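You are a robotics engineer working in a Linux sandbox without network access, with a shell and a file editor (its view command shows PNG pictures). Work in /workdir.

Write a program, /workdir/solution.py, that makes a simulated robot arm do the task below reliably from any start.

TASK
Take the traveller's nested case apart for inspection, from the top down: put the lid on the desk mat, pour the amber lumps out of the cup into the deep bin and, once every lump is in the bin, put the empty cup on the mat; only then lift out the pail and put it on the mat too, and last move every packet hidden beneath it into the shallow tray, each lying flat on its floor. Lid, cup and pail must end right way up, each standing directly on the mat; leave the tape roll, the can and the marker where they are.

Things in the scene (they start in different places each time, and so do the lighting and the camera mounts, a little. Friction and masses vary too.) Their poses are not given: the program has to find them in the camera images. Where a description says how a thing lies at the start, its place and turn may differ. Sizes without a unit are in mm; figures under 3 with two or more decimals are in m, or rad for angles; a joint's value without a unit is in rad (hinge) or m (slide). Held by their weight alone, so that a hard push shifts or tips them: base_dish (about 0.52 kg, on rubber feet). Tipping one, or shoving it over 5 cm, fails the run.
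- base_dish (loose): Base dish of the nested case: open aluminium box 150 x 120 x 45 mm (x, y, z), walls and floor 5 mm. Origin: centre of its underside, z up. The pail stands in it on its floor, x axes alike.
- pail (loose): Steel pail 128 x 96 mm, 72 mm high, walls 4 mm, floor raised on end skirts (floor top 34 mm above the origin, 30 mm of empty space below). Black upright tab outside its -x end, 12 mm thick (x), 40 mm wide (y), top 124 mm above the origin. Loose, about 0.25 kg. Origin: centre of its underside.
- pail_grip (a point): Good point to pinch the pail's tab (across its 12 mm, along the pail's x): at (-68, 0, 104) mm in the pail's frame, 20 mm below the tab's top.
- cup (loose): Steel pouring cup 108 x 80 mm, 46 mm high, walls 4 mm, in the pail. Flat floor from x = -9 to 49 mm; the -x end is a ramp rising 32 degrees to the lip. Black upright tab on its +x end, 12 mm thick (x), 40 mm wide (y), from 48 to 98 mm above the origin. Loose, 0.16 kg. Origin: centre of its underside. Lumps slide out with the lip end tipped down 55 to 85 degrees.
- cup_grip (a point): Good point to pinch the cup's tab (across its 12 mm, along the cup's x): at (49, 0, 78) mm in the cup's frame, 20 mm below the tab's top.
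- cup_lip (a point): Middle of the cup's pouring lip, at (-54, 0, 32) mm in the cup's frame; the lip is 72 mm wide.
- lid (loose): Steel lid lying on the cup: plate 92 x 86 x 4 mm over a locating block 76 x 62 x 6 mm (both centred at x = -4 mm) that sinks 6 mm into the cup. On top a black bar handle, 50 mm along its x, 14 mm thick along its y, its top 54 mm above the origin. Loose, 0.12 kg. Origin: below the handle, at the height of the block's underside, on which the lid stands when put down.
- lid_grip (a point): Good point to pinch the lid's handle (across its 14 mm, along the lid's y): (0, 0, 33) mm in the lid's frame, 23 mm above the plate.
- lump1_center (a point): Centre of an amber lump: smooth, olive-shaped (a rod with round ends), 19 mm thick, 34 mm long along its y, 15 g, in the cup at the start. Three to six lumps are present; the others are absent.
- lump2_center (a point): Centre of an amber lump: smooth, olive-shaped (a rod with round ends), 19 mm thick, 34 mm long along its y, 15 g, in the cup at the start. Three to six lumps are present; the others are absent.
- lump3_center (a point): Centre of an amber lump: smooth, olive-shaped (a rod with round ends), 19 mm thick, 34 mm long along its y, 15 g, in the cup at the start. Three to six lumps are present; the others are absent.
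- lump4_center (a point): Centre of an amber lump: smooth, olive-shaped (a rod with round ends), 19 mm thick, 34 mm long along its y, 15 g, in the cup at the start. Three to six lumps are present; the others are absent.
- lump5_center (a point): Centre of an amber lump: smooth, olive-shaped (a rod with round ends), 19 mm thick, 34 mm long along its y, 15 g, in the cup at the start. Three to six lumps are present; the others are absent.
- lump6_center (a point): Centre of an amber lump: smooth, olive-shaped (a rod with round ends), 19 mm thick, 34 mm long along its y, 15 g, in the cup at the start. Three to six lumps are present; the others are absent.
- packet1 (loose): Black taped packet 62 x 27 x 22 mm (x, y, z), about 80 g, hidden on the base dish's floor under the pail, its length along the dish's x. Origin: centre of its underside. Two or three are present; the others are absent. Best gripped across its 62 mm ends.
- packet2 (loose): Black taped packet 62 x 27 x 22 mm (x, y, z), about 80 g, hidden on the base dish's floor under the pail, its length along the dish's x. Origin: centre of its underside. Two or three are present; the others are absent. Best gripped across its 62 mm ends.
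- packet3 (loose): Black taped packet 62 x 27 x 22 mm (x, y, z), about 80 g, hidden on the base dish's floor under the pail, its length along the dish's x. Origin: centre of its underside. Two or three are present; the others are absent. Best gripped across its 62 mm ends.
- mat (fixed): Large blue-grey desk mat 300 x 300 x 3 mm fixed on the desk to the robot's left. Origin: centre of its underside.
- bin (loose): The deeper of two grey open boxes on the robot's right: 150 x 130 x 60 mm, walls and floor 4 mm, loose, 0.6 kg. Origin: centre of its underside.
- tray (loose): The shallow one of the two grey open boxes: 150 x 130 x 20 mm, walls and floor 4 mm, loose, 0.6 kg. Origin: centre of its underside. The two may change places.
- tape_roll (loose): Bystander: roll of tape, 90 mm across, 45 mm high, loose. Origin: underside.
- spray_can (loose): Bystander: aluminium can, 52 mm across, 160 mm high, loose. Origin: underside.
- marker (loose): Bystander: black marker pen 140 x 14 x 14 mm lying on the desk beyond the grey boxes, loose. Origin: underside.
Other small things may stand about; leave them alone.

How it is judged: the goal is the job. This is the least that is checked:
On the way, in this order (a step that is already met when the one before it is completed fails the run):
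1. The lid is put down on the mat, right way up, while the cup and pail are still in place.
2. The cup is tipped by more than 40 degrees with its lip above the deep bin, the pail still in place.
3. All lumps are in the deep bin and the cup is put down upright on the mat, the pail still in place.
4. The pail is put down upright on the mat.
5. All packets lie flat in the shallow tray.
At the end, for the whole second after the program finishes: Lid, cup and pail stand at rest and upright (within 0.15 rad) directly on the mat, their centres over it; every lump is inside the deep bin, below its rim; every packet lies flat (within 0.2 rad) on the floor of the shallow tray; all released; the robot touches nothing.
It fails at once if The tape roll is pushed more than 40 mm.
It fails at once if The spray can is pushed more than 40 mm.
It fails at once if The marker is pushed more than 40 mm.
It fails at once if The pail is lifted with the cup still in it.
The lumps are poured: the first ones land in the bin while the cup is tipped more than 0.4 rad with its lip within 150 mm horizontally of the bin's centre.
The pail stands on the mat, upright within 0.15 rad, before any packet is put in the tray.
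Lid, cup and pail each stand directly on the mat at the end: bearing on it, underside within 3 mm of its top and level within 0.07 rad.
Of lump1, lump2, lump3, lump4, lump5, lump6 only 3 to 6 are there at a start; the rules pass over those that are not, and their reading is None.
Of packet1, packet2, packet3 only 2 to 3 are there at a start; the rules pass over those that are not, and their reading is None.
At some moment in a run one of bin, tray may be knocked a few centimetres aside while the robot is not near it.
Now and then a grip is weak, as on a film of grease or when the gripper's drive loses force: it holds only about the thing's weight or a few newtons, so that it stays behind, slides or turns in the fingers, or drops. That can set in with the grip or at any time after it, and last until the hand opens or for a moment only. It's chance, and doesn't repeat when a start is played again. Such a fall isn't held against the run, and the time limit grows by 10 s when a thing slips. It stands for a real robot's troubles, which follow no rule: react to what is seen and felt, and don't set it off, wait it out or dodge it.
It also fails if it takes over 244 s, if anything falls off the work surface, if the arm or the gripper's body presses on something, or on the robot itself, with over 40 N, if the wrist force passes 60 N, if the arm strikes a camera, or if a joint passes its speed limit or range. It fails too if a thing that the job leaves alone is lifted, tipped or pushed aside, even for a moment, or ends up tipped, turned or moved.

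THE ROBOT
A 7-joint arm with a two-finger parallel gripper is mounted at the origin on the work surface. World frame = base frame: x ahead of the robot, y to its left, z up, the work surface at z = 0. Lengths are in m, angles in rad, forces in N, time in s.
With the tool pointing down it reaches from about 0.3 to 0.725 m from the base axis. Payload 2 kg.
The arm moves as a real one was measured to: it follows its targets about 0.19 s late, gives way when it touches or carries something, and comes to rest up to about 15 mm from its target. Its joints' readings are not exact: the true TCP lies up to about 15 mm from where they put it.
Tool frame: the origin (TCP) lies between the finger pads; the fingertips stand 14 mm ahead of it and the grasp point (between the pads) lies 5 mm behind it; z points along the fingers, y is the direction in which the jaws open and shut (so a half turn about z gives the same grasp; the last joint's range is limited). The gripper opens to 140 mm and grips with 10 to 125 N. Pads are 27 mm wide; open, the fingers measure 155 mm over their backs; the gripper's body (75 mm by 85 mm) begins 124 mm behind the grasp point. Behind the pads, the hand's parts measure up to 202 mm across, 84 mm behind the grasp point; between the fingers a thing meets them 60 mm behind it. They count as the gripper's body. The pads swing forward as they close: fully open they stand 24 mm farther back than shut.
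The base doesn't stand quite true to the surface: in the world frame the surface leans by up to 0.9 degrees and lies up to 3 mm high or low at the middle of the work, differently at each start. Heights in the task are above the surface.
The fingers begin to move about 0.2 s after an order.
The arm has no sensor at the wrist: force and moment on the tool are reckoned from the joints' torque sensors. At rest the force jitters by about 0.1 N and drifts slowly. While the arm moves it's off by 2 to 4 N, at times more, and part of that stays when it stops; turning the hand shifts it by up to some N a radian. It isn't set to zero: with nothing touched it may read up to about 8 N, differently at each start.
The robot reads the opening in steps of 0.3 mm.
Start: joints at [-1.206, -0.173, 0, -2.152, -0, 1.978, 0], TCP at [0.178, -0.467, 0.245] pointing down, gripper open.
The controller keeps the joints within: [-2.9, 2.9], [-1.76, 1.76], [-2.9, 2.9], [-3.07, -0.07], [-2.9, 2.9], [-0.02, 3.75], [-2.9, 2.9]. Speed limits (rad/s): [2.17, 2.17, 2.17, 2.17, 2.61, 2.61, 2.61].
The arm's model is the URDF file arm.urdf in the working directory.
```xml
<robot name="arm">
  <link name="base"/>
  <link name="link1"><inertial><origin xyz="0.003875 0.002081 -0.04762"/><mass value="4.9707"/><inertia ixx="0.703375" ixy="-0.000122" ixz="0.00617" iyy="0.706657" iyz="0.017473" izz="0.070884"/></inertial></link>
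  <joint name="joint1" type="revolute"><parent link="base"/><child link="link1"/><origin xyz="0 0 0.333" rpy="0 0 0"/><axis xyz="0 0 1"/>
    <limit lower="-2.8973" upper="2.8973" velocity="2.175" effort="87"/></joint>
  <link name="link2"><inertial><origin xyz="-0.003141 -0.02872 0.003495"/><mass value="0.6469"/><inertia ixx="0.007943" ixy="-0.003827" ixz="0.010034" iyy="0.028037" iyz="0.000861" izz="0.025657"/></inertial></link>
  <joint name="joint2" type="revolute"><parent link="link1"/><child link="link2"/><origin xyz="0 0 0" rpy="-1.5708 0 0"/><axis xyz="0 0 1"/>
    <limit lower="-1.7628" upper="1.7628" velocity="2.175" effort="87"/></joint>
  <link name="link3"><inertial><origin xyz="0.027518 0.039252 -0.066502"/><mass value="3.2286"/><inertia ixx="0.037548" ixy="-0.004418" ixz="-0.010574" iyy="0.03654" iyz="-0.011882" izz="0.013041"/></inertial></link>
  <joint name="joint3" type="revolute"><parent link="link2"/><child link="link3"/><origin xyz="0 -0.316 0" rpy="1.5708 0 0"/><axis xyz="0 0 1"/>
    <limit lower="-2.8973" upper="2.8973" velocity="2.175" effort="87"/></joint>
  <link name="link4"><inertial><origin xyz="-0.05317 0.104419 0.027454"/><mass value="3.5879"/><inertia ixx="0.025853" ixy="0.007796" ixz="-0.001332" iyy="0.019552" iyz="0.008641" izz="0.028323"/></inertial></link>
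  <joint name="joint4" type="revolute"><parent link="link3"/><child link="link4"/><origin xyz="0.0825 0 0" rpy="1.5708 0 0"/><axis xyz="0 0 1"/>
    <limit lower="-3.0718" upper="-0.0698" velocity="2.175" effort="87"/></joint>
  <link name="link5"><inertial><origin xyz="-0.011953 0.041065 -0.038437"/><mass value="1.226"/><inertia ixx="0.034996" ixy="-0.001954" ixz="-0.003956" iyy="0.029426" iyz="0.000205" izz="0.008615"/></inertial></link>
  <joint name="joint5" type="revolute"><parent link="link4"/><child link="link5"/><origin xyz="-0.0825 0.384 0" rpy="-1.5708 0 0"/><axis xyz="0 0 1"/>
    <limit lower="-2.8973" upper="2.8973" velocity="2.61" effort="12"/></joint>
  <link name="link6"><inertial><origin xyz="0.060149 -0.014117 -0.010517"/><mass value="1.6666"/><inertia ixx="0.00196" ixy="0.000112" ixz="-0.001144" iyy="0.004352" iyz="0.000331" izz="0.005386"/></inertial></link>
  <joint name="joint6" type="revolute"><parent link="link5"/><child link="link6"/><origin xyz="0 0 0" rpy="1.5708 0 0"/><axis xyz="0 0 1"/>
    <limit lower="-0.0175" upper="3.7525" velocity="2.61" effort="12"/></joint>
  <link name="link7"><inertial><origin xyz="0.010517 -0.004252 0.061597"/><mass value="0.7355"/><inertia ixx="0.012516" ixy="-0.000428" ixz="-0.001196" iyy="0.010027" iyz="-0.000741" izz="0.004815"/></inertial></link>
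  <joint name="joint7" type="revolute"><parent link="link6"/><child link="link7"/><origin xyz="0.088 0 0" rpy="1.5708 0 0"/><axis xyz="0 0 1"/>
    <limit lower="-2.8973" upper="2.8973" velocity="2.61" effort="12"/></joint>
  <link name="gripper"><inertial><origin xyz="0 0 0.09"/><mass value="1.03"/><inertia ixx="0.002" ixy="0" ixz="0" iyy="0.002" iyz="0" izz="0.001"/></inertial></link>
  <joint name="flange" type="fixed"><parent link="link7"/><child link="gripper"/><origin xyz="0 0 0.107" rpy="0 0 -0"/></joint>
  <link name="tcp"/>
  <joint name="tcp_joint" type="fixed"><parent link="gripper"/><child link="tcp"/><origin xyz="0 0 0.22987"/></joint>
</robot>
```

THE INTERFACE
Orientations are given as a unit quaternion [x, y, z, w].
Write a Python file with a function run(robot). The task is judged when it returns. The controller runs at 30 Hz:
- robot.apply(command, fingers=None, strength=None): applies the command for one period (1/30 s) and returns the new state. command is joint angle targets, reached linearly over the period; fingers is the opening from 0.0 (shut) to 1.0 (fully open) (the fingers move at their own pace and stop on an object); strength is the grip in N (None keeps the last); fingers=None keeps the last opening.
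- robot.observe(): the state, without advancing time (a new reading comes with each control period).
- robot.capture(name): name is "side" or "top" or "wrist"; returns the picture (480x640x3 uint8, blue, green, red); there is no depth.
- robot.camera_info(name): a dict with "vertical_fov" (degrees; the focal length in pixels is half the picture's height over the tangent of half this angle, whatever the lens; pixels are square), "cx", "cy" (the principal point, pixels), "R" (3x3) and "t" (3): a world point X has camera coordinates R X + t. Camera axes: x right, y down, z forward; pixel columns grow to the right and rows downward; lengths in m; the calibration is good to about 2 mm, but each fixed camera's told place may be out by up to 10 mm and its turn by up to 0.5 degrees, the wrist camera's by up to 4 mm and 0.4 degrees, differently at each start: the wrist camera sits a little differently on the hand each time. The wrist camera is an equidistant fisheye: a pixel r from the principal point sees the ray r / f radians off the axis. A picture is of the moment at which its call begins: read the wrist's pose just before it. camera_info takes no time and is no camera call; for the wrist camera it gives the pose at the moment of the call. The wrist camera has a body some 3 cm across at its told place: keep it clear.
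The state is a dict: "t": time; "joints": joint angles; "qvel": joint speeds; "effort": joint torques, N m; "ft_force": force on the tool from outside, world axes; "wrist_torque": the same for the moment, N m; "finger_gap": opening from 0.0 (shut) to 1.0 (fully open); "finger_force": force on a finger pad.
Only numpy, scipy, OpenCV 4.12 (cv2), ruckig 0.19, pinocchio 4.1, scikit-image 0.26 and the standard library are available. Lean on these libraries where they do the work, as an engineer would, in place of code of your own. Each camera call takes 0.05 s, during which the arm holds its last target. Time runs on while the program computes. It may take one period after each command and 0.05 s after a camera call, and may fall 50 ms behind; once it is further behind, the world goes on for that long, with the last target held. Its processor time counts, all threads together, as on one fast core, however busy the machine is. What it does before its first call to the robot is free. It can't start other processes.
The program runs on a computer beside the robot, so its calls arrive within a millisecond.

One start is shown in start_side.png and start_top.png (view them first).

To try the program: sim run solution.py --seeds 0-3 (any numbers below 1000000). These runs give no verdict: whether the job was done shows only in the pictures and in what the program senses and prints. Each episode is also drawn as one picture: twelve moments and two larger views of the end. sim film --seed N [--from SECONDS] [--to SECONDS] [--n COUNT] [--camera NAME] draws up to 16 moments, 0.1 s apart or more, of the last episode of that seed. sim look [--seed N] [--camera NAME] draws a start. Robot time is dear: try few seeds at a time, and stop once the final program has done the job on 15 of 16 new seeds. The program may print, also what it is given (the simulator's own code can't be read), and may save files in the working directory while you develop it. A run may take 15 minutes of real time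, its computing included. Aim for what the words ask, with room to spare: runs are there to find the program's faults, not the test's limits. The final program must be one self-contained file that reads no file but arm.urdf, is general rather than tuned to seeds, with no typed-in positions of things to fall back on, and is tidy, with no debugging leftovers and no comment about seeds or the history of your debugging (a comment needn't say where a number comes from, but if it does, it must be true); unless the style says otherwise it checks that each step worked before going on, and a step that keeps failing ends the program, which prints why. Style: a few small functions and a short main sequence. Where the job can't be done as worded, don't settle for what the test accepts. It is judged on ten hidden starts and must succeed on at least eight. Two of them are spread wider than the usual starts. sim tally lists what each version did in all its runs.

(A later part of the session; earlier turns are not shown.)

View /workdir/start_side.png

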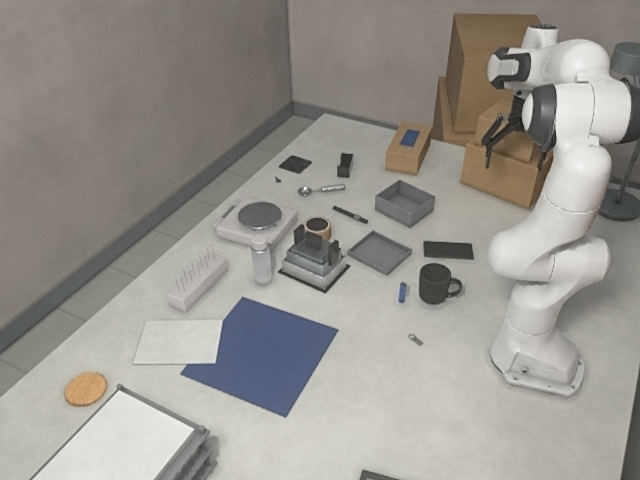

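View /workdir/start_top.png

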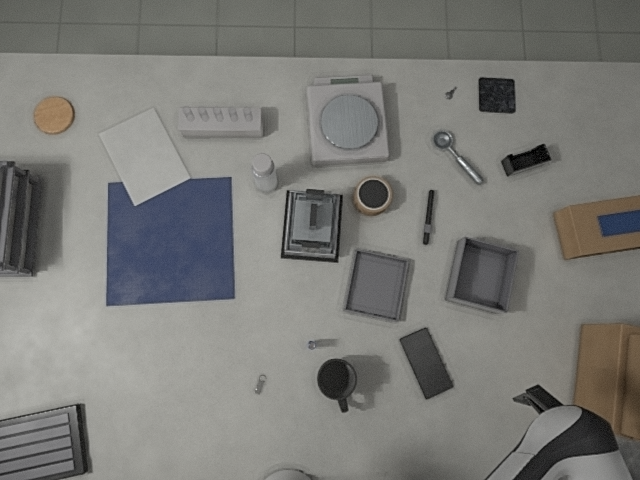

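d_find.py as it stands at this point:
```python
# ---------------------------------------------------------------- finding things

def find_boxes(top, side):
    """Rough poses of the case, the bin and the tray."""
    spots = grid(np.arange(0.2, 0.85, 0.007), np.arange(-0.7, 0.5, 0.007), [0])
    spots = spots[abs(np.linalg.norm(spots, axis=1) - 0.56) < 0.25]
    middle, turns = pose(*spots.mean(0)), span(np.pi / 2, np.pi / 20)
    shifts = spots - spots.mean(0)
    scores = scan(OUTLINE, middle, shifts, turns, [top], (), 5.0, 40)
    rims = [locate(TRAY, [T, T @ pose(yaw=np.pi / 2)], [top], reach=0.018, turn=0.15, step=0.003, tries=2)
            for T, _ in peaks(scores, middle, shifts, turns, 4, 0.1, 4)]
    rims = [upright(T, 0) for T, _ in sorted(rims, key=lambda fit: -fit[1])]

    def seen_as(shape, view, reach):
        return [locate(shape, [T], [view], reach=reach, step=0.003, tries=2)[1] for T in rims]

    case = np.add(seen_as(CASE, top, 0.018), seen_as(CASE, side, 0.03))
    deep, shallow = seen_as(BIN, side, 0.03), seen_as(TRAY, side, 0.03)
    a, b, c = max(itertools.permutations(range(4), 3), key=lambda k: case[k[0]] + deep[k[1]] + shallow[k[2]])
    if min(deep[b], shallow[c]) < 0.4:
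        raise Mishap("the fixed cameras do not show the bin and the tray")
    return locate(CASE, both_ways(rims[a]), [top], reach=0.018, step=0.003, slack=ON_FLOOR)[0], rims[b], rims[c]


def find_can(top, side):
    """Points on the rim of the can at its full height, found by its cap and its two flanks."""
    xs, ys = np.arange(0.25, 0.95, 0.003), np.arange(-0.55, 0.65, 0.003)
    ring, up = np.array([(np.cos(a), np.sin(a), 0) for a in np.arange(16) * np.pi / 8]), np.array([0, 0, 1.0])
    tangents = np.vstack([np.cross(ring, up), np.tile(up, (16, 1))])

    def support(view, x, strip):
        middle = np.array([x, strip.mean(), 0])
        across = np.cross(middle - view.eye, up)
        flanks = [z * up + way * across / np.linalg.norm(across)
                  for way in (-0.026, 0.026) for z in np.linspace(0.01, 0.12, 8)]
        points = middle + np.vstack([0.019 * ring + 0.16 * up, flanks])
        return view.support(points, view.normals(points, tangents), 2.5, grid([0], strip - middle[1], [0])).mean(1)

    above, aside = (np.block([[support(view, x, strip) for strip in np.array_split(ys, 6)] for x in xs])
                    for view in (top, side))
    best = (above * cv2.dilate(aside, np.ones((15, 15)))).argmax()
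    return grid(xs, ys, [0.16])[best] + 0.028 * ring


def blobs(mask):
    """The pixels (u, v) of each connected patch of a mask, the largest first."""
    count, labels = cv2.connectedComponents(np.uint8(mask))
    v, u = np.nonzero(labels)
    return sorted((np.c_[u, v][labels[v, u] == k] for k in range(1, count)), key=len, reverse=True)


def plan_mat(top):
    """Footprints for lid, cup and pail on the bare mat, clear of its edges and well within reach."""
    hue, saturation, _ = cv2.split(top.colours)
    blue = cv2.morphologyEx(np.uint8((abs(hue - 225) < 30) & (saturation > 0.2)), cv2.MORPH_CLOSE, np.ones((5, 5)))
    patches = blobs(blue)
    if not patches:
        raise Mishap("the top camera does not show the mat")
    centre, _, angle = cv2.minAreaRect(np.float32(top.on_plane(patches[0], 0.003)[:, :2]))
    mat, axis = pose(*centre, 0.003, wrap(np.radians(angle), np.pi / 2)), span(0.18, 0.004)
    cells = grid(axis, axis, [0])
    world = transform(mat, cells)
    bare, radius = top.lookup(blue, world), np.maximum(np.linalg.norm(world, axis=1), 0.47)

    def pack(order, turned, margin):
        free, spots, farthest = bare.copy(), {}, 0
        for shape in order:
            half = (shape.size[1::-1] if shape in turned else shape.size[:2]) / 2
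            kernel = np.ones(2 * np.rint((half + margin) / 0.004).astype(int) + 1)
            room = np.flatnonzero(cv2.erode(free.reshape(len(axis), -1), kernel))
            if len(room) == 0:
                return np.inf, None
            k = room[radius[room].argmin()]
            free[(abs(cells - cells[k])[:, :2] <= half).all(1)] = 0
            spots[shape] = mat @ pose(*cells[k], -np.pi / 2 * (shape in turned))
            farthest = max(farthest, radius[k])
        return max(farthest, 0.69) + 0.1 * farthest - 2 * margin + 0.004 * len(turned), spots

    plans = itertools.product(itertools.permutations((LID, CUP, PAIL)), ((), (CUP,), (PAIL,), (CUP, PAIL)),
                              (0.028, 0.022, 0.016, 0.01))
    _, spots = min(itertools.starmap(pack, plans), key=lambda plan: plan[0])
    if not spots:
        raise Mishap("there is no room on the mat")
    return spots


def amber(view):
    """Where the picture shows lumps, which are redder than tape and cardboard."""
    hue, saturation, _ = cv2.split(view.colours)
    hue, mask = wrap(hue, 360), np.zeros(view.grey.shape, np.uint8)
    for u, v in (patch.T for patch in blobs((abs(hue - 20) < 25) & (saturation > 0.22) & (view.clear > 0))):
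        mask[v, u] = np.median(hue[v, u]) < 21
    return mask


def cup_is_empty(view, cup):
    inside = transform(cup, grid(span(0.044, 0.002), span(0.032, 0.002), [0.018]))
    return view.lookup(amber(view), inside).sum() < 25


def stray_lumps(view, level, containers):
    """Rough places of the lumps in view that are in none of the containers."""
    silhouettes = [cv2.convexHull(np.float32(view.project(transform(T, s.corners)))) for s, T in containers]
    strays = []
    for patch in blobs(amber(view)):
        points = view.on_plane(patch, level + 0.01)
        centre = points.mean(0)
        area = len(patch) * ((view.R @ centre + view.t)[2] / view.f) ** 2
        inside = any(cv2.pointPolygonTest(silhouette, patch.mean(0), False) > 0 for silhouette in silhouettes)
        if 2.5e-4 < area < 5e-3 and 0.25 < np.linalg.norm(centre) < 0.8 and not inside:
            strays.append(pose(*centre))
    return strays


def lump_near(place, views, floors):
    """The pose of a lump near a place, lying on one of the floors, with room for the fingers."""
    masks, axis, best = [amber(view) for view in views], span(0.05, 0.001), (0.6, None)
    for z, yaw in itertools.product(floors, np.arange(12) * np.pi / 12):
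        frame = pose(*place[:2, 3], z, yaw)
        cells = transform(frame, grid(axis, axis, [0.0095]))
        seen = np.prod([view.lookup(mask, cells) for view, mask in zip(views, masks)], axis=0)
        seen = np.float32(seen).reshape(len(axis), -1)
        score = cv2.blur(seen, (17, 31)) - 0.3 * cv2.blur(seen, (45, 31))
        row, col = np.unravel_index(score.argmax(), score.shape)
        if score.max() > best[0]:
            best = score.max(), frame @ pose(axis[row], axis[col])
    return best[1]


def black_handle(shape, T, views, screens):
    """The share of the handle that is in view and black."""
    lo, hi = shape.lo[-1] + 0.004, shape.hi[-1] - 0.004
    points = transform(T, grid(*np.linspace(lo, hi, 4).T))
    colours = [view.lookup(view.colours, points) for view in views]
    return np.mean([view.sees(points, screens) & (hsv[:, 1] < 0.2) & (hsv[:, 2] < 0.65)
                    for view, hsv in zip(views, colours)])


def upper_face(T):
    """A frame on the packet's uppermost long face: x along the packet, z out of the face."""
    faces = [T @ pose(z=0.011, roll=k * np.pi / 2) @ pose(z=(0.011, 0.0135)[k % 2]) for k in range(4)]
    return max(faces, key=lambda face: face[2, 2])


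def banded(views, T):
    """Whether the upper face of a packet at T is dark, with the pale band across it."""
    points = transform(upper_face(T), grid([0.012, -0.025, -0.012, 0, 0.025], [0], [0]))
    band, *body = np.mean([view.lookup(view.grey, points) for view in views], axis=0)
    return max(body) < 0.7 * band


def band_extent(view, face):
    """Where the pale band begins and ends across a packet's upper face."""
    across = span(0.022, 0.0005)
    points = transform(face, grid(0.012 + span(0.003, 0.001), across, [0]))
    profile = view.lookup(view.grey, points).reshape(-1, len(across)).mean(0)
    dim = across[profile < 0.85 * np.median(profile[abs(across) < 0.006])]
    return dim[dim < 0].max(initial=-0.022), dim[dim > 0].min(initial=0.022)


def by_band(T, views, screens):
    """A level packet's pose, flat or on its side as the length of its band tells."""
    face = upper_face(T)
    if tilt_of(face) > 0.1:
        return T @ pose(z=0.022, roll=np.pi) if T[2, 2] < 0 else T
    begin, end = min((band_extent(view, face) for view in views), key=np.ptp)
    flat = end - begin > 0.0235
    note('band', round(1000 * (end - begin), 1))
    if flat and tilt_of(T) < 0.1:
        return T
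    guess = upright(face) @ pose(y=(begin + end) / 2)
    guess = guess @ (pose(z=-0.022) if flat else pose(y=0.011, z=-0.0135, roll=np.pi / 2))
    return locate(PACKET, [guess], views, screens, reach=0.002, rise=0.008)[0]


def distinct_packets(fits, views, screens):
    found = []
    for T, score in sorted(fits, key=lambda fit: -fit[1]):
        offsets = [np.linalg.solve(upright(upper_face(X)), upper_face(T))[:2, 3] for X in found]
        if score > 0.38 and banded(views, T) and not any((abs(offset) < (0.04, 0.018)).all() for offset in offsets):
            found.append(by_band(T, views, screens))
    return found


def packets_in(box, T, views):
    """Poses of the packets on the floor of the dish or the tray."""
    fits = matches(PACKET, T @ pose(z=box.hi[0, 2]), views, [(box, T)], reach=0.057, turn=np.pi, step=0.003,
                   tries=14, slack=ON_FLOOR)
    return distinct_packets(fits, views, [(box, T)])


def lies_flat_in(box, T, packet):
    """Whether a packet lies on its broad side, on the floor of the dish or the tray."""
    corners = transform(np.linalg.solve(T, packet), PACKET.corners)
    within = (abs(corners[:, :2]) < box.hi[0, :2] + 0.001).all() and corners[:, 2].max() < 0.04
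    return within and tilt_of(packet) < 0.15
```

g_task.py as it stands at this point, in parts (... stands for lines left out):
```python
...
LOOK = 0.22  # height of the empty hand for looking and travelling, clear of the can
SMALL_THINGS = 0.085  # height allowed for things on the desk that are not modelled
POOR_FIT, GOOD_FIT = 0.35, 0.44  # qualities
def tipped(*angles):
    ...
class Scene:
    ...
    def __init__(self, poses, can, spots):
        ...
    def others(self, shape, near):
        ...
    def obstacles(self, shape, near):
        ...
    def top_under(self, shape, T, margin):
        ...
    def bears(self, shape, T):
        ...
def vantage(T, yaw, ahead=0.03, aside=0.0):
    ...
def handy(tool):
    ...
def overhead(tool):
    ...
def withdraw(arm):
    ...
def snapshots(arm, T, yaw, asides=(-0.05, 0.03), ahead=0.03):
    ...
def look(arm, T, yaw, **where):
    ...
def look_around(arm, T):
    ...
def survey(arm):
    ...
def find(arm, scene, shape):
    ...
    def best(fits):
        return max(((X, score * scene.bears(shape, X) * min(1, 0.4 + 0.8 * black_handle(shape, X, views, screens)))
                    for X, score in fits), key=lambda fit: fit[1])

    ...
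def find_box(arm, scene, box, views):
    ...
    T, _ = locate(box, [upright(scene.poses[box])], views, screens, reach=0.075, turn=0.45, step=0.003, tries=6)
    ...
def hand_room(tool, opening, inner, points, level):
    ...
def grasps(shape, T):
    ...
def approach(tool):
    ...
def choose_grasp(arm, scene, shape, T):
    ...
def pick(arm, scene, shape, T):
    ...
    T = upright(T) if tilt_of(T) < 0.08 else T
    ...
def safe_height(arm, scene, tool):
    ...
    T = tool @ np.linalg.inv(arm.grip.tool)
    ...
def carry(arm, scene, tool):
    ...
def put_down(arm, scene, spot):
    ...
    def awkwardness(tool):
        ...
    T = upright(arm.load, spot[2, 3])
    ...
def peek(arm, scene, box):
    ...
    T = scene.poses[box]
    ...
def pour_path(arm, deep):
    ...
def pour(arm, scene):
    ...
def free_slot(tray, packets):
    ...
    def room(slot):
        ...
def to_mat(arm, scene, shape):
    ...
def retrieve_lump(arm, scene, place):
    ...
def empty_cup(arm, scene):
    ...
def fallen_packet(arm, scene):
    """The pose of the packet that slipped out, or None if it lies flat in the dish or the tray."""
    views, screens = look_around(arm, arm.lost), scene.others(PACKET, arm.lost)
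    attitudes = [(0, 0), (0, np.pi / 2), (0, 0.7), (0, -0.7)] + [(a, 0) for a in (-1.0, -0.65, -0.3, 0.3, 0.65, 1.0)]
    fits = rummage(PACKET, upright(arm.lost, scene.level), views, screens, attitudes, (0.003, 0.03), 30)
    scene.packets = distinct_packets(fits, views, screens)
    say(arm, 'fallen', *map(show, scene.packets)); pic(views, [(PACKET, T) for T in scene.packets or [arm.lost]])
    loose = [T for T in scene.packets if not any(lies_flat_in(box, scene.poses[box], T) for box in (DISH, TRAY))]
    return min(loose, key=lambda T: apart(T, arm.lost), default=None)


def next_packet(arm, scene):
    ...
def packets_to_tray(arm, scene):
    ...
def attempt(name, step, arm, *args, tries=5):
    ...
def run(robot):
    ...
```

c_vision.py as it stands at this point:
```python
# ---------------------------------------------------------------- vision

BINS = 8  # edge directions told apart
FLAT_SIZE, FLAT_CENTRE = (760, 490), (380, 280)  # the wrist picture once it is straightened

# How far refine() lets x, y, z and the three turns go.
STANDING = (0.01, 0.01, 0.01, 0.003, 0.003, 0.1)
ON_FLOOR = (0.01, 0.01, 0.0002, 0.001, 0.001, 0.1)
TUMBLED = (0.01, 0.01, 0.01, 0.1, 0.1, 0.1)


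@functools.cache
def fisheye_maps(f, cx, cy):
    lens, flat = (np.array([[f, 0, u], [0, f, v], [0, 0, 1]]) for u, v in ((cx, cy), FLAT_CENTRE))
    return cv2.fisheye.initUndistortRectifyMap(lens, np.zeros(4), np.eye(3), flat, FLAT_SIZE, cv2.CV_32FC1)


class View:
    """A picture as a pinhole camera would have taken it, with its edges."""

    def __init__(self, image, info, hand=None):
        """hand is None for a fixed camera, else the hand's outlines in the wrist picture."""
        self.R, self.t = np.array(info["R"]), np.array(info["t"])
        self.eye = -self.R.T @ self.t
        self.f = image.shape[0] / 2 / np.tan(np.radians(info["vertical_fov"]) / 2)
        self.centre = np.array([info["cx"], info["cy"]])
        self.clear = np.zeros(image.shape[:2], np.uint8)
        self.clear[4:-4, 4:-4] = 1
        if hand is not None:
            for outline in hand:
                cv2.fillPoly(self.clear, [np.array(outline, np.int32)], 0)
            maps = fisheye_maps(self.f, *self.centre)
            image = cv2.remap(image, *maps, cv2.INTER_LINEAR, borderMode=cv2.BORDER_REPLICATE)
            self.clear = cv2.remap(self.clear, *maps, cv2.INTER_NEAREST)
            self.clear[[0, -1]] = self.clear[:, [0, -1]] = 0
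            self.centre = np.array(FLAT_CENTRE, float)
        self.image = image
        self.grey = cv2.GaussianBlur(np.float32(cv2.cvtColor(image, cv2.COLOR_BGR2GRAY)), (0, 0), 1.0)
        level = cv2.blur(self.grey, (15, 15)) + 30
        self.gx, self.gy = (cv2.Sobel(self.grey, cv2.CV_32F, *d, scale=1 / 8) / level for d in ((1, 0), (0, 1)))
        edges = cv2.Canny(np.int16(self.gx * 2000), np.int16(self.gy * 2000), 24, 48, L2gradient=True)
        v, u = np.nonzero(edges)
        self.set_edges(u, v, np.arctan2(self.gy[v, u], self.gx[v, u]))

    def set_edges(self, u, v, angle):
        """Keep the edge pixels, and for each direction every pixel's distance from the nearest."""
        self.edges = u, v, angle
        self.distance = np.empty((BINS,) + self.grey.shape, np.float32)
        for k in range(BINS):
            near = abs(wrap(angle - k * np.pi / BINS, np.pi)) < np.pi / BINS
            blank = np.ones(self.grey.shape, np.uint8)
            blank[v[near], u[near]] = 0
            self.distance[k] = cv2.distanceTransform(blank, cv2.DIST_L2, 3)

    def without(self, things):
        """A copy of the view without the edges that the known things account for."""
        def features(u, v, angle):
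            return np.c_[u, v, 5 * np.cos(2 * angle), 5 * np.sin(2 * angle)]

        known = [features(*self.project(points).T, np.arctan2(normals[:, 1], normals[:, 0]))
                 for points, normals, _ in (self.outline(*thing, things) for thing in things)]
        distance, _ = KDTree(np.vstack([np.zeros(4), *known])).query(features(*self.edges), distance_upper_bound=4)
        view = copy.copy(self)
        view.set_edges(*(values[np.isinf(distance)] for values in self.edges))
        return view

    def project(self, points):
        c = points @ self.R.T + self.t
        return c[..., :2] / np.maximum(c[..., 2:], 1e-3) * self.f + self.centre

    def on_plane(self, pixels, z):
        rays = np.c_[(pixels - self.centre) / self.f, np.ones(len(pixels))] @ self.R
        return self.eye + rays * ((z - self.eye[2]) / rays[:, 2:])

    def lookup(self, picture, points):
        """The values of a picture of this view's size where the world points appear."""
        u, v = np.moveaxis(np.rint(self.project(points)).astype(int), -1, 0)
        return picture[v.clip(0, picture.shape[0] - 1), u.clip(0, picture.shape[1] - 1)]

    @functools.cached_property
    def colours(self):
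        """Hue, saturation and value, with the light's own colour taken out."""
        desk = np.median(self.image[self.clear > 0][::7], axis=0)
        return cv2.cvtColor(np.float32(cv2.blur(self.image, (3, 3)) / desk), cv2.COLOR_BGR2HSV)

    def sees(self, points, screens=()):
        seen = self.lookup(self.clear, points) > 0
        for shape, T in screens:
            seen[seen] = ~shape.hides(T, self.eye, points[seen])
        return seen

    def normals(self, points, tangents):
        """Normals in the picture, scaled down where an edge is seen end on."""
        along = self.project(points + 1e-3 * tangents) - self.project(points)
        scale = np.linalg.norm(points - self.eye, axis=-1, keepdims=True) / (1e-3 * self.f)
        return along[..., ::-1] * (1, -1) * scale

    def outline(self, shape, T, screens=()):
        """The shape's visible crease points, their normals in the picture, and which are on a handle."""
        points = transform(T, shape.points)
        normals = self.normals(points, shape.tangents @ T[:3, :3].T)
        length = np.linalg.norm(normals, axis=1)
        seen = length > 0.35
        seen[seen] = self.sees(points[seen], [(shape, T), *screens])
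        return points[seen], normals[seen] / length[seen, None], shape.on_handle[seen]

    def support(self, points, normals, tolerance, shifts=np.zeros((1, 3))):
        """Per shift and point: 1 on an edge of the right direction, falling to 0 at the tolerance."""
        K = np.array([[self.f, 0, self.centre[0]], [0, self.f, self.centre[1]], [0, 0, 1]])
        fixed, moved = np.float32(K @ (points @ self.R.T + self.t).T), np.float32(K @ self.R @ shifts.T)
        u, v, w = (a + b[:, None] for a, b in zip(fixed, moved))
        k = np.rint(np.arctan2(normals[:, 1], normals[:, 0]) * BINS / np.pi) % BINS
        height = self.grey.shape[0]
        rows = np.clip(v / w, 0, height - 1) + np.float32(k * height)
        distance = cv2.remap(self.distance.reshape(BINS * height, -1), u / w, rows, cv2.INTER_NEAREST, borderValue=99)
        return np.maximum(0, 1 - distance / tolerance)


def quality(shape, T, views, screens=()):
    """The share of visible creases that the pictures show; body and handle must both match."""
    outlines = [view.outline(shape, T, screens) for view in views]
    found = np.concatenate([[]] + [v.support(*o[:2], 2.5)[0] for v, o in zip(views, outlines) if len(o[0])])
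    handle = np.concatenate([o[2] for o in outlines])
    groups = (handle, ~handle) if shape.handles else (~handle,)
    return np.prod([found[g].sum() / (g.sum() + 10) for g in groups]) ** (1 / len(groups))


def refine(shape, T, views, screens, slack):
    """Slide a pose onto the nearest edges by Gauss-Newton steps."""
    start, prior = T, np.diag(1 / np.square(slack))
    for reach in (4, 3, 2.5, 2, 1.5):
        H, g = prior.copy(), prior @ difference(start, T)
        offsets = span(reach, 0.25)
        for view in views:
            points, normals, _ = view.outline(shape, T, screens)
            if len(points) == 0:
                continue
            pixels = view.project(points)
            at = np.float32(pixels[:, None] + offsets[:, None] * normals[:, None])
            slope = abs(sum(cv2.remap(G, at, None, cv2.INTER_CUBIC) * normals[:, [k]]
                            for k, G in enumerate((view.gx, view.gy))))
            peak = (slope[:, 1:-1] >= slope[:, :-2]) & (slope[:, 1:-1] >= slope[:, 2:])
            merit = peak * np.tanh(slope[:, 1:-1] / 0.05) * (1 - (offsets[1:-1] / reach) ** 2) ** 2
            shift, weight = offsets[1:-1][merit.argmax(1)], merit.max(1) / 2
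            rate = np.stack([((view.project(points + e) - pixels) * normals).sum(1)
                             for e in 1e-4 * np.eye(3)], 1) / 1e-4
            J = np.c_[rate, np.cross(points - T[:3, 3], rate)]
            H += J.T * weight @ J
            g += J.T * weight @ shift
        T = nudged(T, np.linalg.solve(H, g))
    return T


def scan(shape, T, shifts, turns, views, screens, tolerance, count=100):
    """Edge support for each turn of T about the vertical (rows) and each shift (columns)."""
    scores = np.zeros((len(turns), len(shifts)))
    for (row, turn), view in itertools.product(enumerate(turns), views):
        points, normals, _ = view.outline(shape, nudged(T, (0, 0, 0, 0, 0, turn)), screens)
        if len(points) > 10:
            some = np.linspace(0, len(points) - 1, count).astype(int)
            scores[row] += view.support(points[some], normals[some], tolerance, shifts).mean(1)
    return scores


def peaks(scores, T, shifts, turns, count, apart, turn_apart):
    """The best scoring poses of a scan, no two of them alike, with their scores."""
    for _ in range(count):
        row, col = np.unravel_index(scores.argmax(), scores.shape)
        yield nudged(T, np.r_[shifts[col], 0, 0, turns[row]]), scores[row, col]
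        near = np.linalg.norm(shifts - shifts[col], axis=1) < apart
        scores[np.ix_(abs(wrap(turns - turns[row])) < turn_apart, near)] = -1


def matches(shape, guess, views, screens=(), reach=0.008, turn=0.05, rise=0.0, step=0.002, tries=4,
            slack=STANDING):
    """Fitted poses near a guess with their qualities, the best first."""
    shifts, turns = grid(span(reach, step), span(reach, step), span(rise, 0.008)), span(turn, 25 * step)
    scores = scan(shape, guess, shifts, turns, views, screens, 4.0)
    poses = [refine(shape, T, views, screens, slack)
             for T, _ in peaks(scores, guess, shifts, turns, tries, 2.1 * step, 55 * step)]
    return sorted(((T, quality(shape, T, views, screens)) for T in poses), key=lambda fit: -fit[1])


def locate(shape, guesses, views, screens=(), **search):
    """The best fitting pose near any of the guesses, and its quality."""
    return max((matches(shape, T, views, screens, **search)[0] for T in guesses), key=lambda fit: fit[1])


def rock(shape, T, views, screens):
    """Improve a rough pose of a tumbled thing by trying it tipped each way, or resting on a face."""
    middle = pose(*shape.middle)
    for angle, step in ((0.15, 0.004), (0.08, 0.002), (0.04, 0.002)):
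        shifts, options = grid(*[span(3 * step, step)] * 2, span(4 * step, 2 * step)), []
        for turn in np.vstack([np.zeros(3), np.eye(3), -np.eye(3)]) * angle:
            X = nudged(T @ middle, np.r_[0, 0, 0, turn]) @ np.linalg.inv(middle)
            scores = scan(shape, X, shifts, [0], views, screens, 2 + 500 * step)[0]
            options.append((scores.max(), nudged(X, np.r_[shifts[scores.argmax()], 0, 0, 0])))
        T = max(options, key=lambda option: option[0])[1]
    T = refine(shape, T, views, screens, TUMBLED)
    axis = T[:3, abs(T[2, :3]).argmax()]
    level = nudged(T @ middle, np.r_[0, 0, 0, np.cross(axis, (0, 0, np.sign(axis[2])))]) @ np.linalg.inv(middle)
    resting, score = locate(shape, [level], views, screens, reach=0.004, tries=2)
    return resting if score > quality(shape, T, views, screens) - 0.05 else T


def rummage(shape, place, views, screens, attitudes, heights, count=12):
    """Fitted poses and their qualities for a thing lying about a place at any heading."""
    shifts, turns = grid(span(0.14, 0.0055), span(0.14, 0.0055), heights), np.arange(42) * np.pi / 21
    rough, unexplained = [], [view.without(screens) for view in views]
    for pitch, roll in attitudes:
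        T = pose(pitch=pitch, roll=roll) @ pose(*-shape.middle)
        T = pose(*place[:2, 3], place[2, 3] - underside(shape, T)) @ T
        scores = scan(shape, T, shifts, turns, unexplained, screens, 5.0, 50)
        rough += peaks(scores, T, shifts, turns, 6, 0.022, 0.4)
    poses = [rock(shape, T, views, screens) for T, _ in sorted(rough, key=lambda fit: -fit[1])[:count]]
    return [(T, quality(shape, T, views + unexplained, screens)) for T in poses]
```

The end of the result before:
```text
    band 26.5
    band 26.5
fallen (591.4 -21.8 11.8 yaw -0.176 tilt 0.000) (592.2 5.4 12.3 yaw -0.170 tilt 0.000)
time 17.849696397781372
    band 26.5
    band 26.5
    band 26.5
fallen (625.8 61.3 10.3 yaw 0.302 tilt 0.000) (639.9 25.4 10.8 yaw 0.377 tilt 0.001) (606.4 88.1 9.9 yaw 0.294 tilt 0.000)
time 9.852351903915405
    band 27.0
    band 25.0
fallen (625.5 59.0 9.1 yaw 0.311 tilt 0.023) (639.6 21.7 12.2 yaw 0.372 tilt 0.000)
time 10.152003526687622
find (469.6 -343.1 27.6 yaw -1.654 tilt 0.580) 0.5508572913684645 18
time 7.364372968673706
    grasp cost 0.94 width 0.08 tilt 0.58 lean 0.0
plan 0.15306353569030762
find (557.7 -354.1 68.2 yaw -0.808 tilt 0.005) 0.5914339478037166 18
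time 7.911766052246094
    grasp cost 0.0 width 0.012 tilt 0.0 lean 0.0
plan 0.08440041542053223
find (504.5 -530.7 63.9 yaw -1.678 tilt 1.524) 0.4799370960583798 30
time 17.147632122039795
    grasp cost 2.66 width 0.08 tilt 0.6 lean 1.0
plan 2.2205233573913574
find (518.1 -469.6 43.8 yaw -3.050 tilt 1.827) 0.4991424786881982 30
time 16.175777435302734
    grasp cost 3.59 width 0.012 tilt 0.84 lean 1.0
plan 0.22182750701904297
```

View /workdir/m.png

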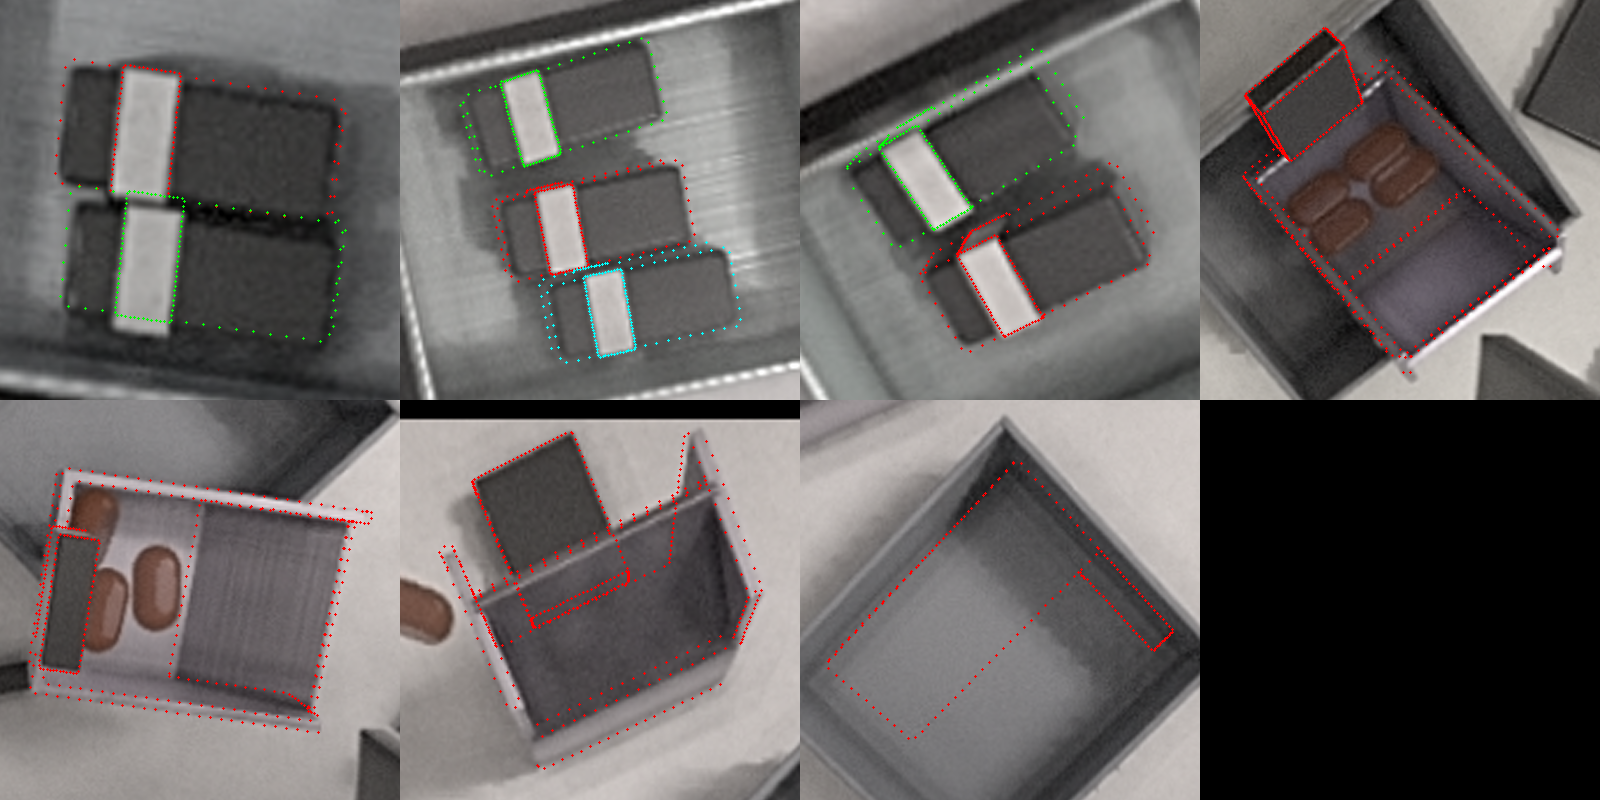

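```bash
cd /workdir; python - <<'E'
s=open('d_find.py').read()
a=s.index("def black_handle");b=s.index("def upper_face")
s=s[:a]+'''def credence(shape, T, views, screens):
    """1 if the handle at T is black and the shape mostly in view; less the more that fails."""
    points = transform(T, grid(*np.linspace(shape.lo[-1] + 0.004, shape.hi[-1] - 0.004, 4).T))
    colours = [view.lookup(view.colours, points) for view in views]
    black = np.mean([view.sees(points, screens) & (hsv[:, 1] < 0.2) & (hsv[:, 2] < 0.65)
                     for view, hsv in zip(views, colours)])
    shown, whole = (len(views[0].outline(shape, T, hiding)[0]) + 1 for hiding in (screens, ()))
    return min(1, 0.4 + 0.8 * black) * min(1, 0.3 + shown / whole)


'''+s[b:]
open('d_find.py','w').write(s)
s=open('g_task.py').read()
s=s.replace("min(1, 0.4 + 0.8 * black_handle(shape, X, views, screens))","credence(shape, X, views, screens)")
open('g_task.py','w').write(s)
E
cat > t15.py <<'E'
src=open('t14.py').read();exec(src[:src.index("m7=")])
m1=[-.0022,-.0032,.0005];m6=[-.0008,.0007,.0026]
V,a=pair('r1999871',m1,97.9);P={DISH:pose(.6204,.0596,.0056,.287),TRAY:pose(.5563,-.1144,.002,.165)}
c=V[0].on_plane(np.array([[255.,212]]),.04)[0];print(c)
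for p in(-1.0,-.65,.65,1.0,1.3,-1.3):
    F=sorted(rummage(PACKET,pose(c[0],c[1],.005),V,list(P.items()),[(p,0),(p,np.pi/2)],(.003,.03),8),key=lambda f:-f[1])
    F=[f for f in F if apart(f[0],pose(*c))<.04]
    if F: print(p,[(show(T),round(float(q),2),banded(V,T)) for T,q in F[:2]]);pic(V,[(PACKET,F[0][0])])
P={DISH:pose(.675,-.082,.001,-.32),BIN:pose(.5267,-.4096,.008,.095),CUP:pose(.67,-.07,.04,-.3)}
for t,l in((66.5,pose(.52,-.43)),(74,pose(.5,-.45))): case('r1979507',m6,t,dict(P),l,CUP)
sheet(ims,4)
E
python t15.py
```

View /workdir/m.png

```text
[ 0.6781 -0.0837  0.04  ]
-1.0 [('(691.0 -83.4 3.4 yaw 3.052 tilt 0.840)', 0.61, np.False_), ('(688.1 -83.1 18.6 yaw -0.077 tilt 1.534)', 0.59, np.False_)]
-0.65 [('(691.1 -83.4 3.1 yaw 3.052 tilt 0.837)', 0.61, np.False_), ('(690.9 -83.4 8.4 yaw -0.085 tilt 0.011)', 0.55, np.False_)]
0.65 [('(708.0 -85.1 9.8 yaw 3.075 tilt 1.500)', 0.57, np.False_), ('(694.9 -84.0 1.8 yaw 3.056 tilt 0.741)', 0.56, np.False_)]
1.0 [('(695.1 -83.7 9.1 yaw 3.052 tilt 1.015)', 0.65, np.False_), ('(678.8 -82.4 11.2 yaw -0.099 tilt 1.153)', 0.61, np.False_)]
1.3 [('(694.6 -83.8 13.9 yaw 3.056 tilt 1.111)', 0.67, np.False_), ('(672.0 -72.5 49.7 yaw -0.246 tilt 1.552)', 0.61, np.False_)]
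-1.3 [('(688.5 -83.1 21.1 yaw 3.009 tilt 1.572)', 0.6, np.False_), ('(675.7 -95.6 20.2 yaw 2.975 tilt 1.589)', 0.59, np.False_)]
find (504.5 -530.7 63.9 yaw -1.678 tilt 1.524) 0.4799370960583798 30
time 17.707550287246704
    grasp cost 2.66 width 0.08 tilt 0.6 lean 1.0
plan 2.2838637828826904
find (518.1 -469.6 43.8 yaw -3.050 tilt 1.827) 0.4991424786881982 30
time 17.084155082702637
    grasp cost 3.59 width 0.012 tilt 0.84 lean 1.0
plan 0.22962379455566406
```

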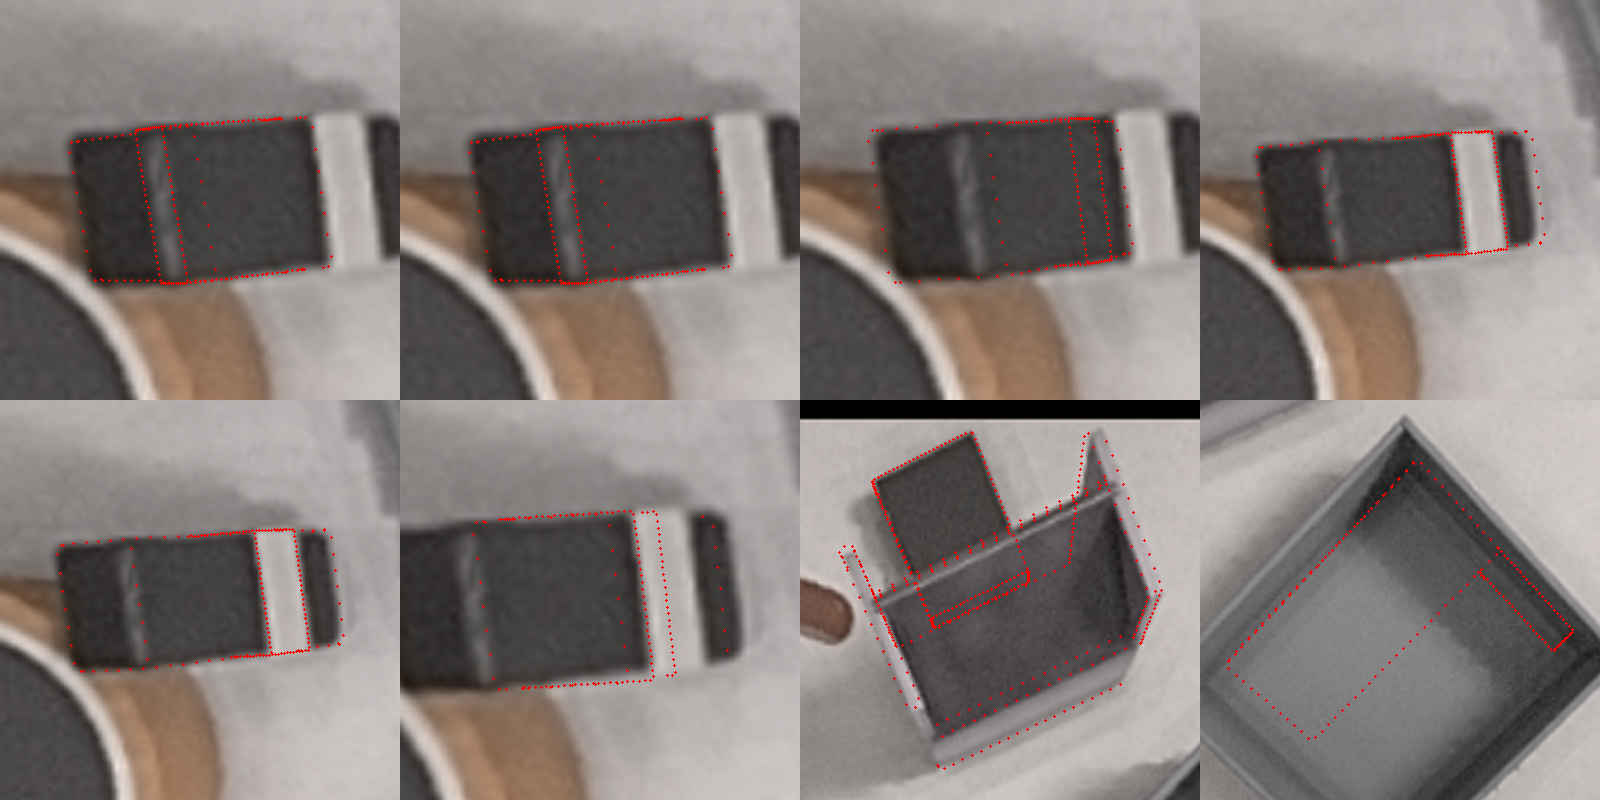

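```bash
cd /workdir; python - <<'E'
s=open('d_find.py').read()
s=s.replace('''    shown, whole = (len(views[0].outline(shape, T, hiding)[0]) + 1 for hiding in (screens, ()))
    return min(1, 0.4 + 0.8 * black) * min(1, 0.3 + shown / whole)
''','''    shown = np.mean([len(view.outline(shape, T, screens)[0]) for view in views]) / len(shape.points)
    return min(1, 0.4 + 0.8 * black) * min(1, shown / 0.33)
''').replace("grid([0.012, -0.025, -0.012, 0, 0.025], [0], [0])","grid([0.012, -0.022, -0.012, 0, 0.024], [0], [0])").replace("return max(body) < 0.7 * band","return max(body[:3]) < 0.65 * band and body[3] < 0.9 * band")
open('d_find.py','w').write(s)
E
cat > t15.py <<'E'
src=open('t14.py').read();exec(src[:src.index("m7=")])
m1=[-.0022,-.0032,.0005];m6=[-.0008,.0007,.0026]
def pic(v,it,sc=()):
    print('shown',np.mean([len(x.outline(*it[0],sc)[0]) for x in v])/len(it[0][0].points))
case('r1999871',m1,97.9,{DISH:pose(.6204,.0596,.0056,.287),TRAY:pose(.5563,-.1144,.002,.165)},pose(.6,-.02),PACKET)
P={DISH:pose(.675,-.082,.001,-.32),BIN:pose(.5267,-.4096,.008,.095),CUP:pose(.67,-.07,.04,-.3)}
for t,l in((66.5,pose(.52,-.43)),(74,pose(.5,-.45))): case('r1979507',m6,t,dict(P),l,CUP)
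D=pose(.6204,.0596,.002,.287);N={s:D@pose(z=z) for s,z in NESTING.items()}
for t,s in((10.3,LID),(27.1,CUP),(54.1,PAIL)):
    V,a=pair('r1999871',m1,t);T=N.pop(s);pic(V,[(s,T)],list(N.items()))
    sc=Scene({**N,s:T},np.array([[.76,.095,.16]]),None);choose_grasp(a,sc,s,T)
E
python t15.py
```

```text
    band 27.0
    band 25.0
fallen (625.4 58.8 9.6 yaw 0.292 tilt 0.000) (639.6 21.8 12.3 yaw 0.370 tilt 0.000)
shown 0.4956395348837209
time 13.688852787017822
find (504.5 -530.7 63.9 yaw -1.678 tilt 1.524) 0.4799370960583798 30
shown 0.641644908616188
time 19.595427751541138
    grasp cost 2.66 width 0.08 tilt 0.6 lean 1.0
plan 2.470454692840576
find (554.3 -406.4 26.3 yaw 1.696 tilt 0.711) 0.46306341409294577 30
shown 0.5848563968668408
time 18.01189613342285
    grasp cost 0.75 width 0.012 tilt 0.32 lean 0.4
plan 0.10628628730773926
shown 0.3975770925110132
    grasp cost 0.0 width 0.014 tilt 0.0 lean 0.0
shown 0.4960835509138381
    grasp cost 0.0 width 0.012 tilt 0.0 lean 0.0
shown 0.4157232704402516
    grasp cost 0.0 width 0.012 tilt 0.0 lean 0.0
```

```bash
cd /workdir; python - <<'E'
s=open('c_vision.py').read()
s=s.replace('''    poses = [rock(shape, T, views, screens) for T, _ in sorted(rough, key=lambda fit: -fit[1])[:count]]
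''','''    chosen, middle = [], pose(*shape.middle)
    for T, _ in sorted(rough, key=lambda fit: -fit[1]):
        if sum(apart(T @ middle, X @ middle) < 0.025 for X in chosen) < 5:
            chosen.append(T)
    poses = [rock(shape, T, views, screens) for T in chosen[:count]]
''').replace("peaks(scores, T, shifts, turns, 6, 0.022, 0.4)","peaks(scores, T, shifts, turns, 8, 0.022, 4)")
open('c_vision.py','w').write(s)
s=open('g_task.py').read().replace("(0.003, 0.03), 30)","(0.003, 0.03), 24)");open('g_task.py','w').write(s)
E
python t14.py 2>&1 | grep -v band
```

```text
fallen (591.4 -21.8 11.8 yaw -0.176 tilt 0.000) (592.2 5.4 12.3 yaw -0.170 tilt 0.000)
time 13.99997591972351
fallen (625.8 61.3 10.3 yaw 0.302 tilt 0.000) (639.9 25.4 10.8 yaw 0.377 tilt 0.001) (606.4 88.1 10.0 yaw 0.290 tilt 0.001)
time 8.190626382827759
fallen (625.5 59.0 9.1 yaw 0.311 tilt 0.023) (639.6 21.7 12.2 yaw 0.372 tilt 0.000)
time 8.413806676864624
find (469.6 -343.1 27.6 yaw -1.654 tilt 0.580) 0.5508572913684645 18
time 6.472748041152954
    grasp cost 0.94 width 0.08 tilt 0.58 lean 0.0
plan 0.17577004432678223
find (557.7 -354.1 68.2 yaw -0.808 tilt 0.005) 0.5914339478037166 18
time 7.831753492355347
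    grasp cost 0.0 width 0.012 tilt 0.0 lean 0.0
plan 0.07582259178161621
find (504.5 -530.7 63.9 yaw -1.678 tilt 1.524) 0.4799370960583798 30
time 16.84596061706543
    grasp cost 2.66 width 0.08 tilt 0.6 lean 1.0
plan 2.30975079536438
find (554.3 -406.4 26.3 yaw 1.696 tilt 0.711) 0.46306341409294577 30
time 16.890202522277832
    grasp cost 0.75 width 0.012 tilt 0.32 lean 0.4
plan 0.09512615203857422
```

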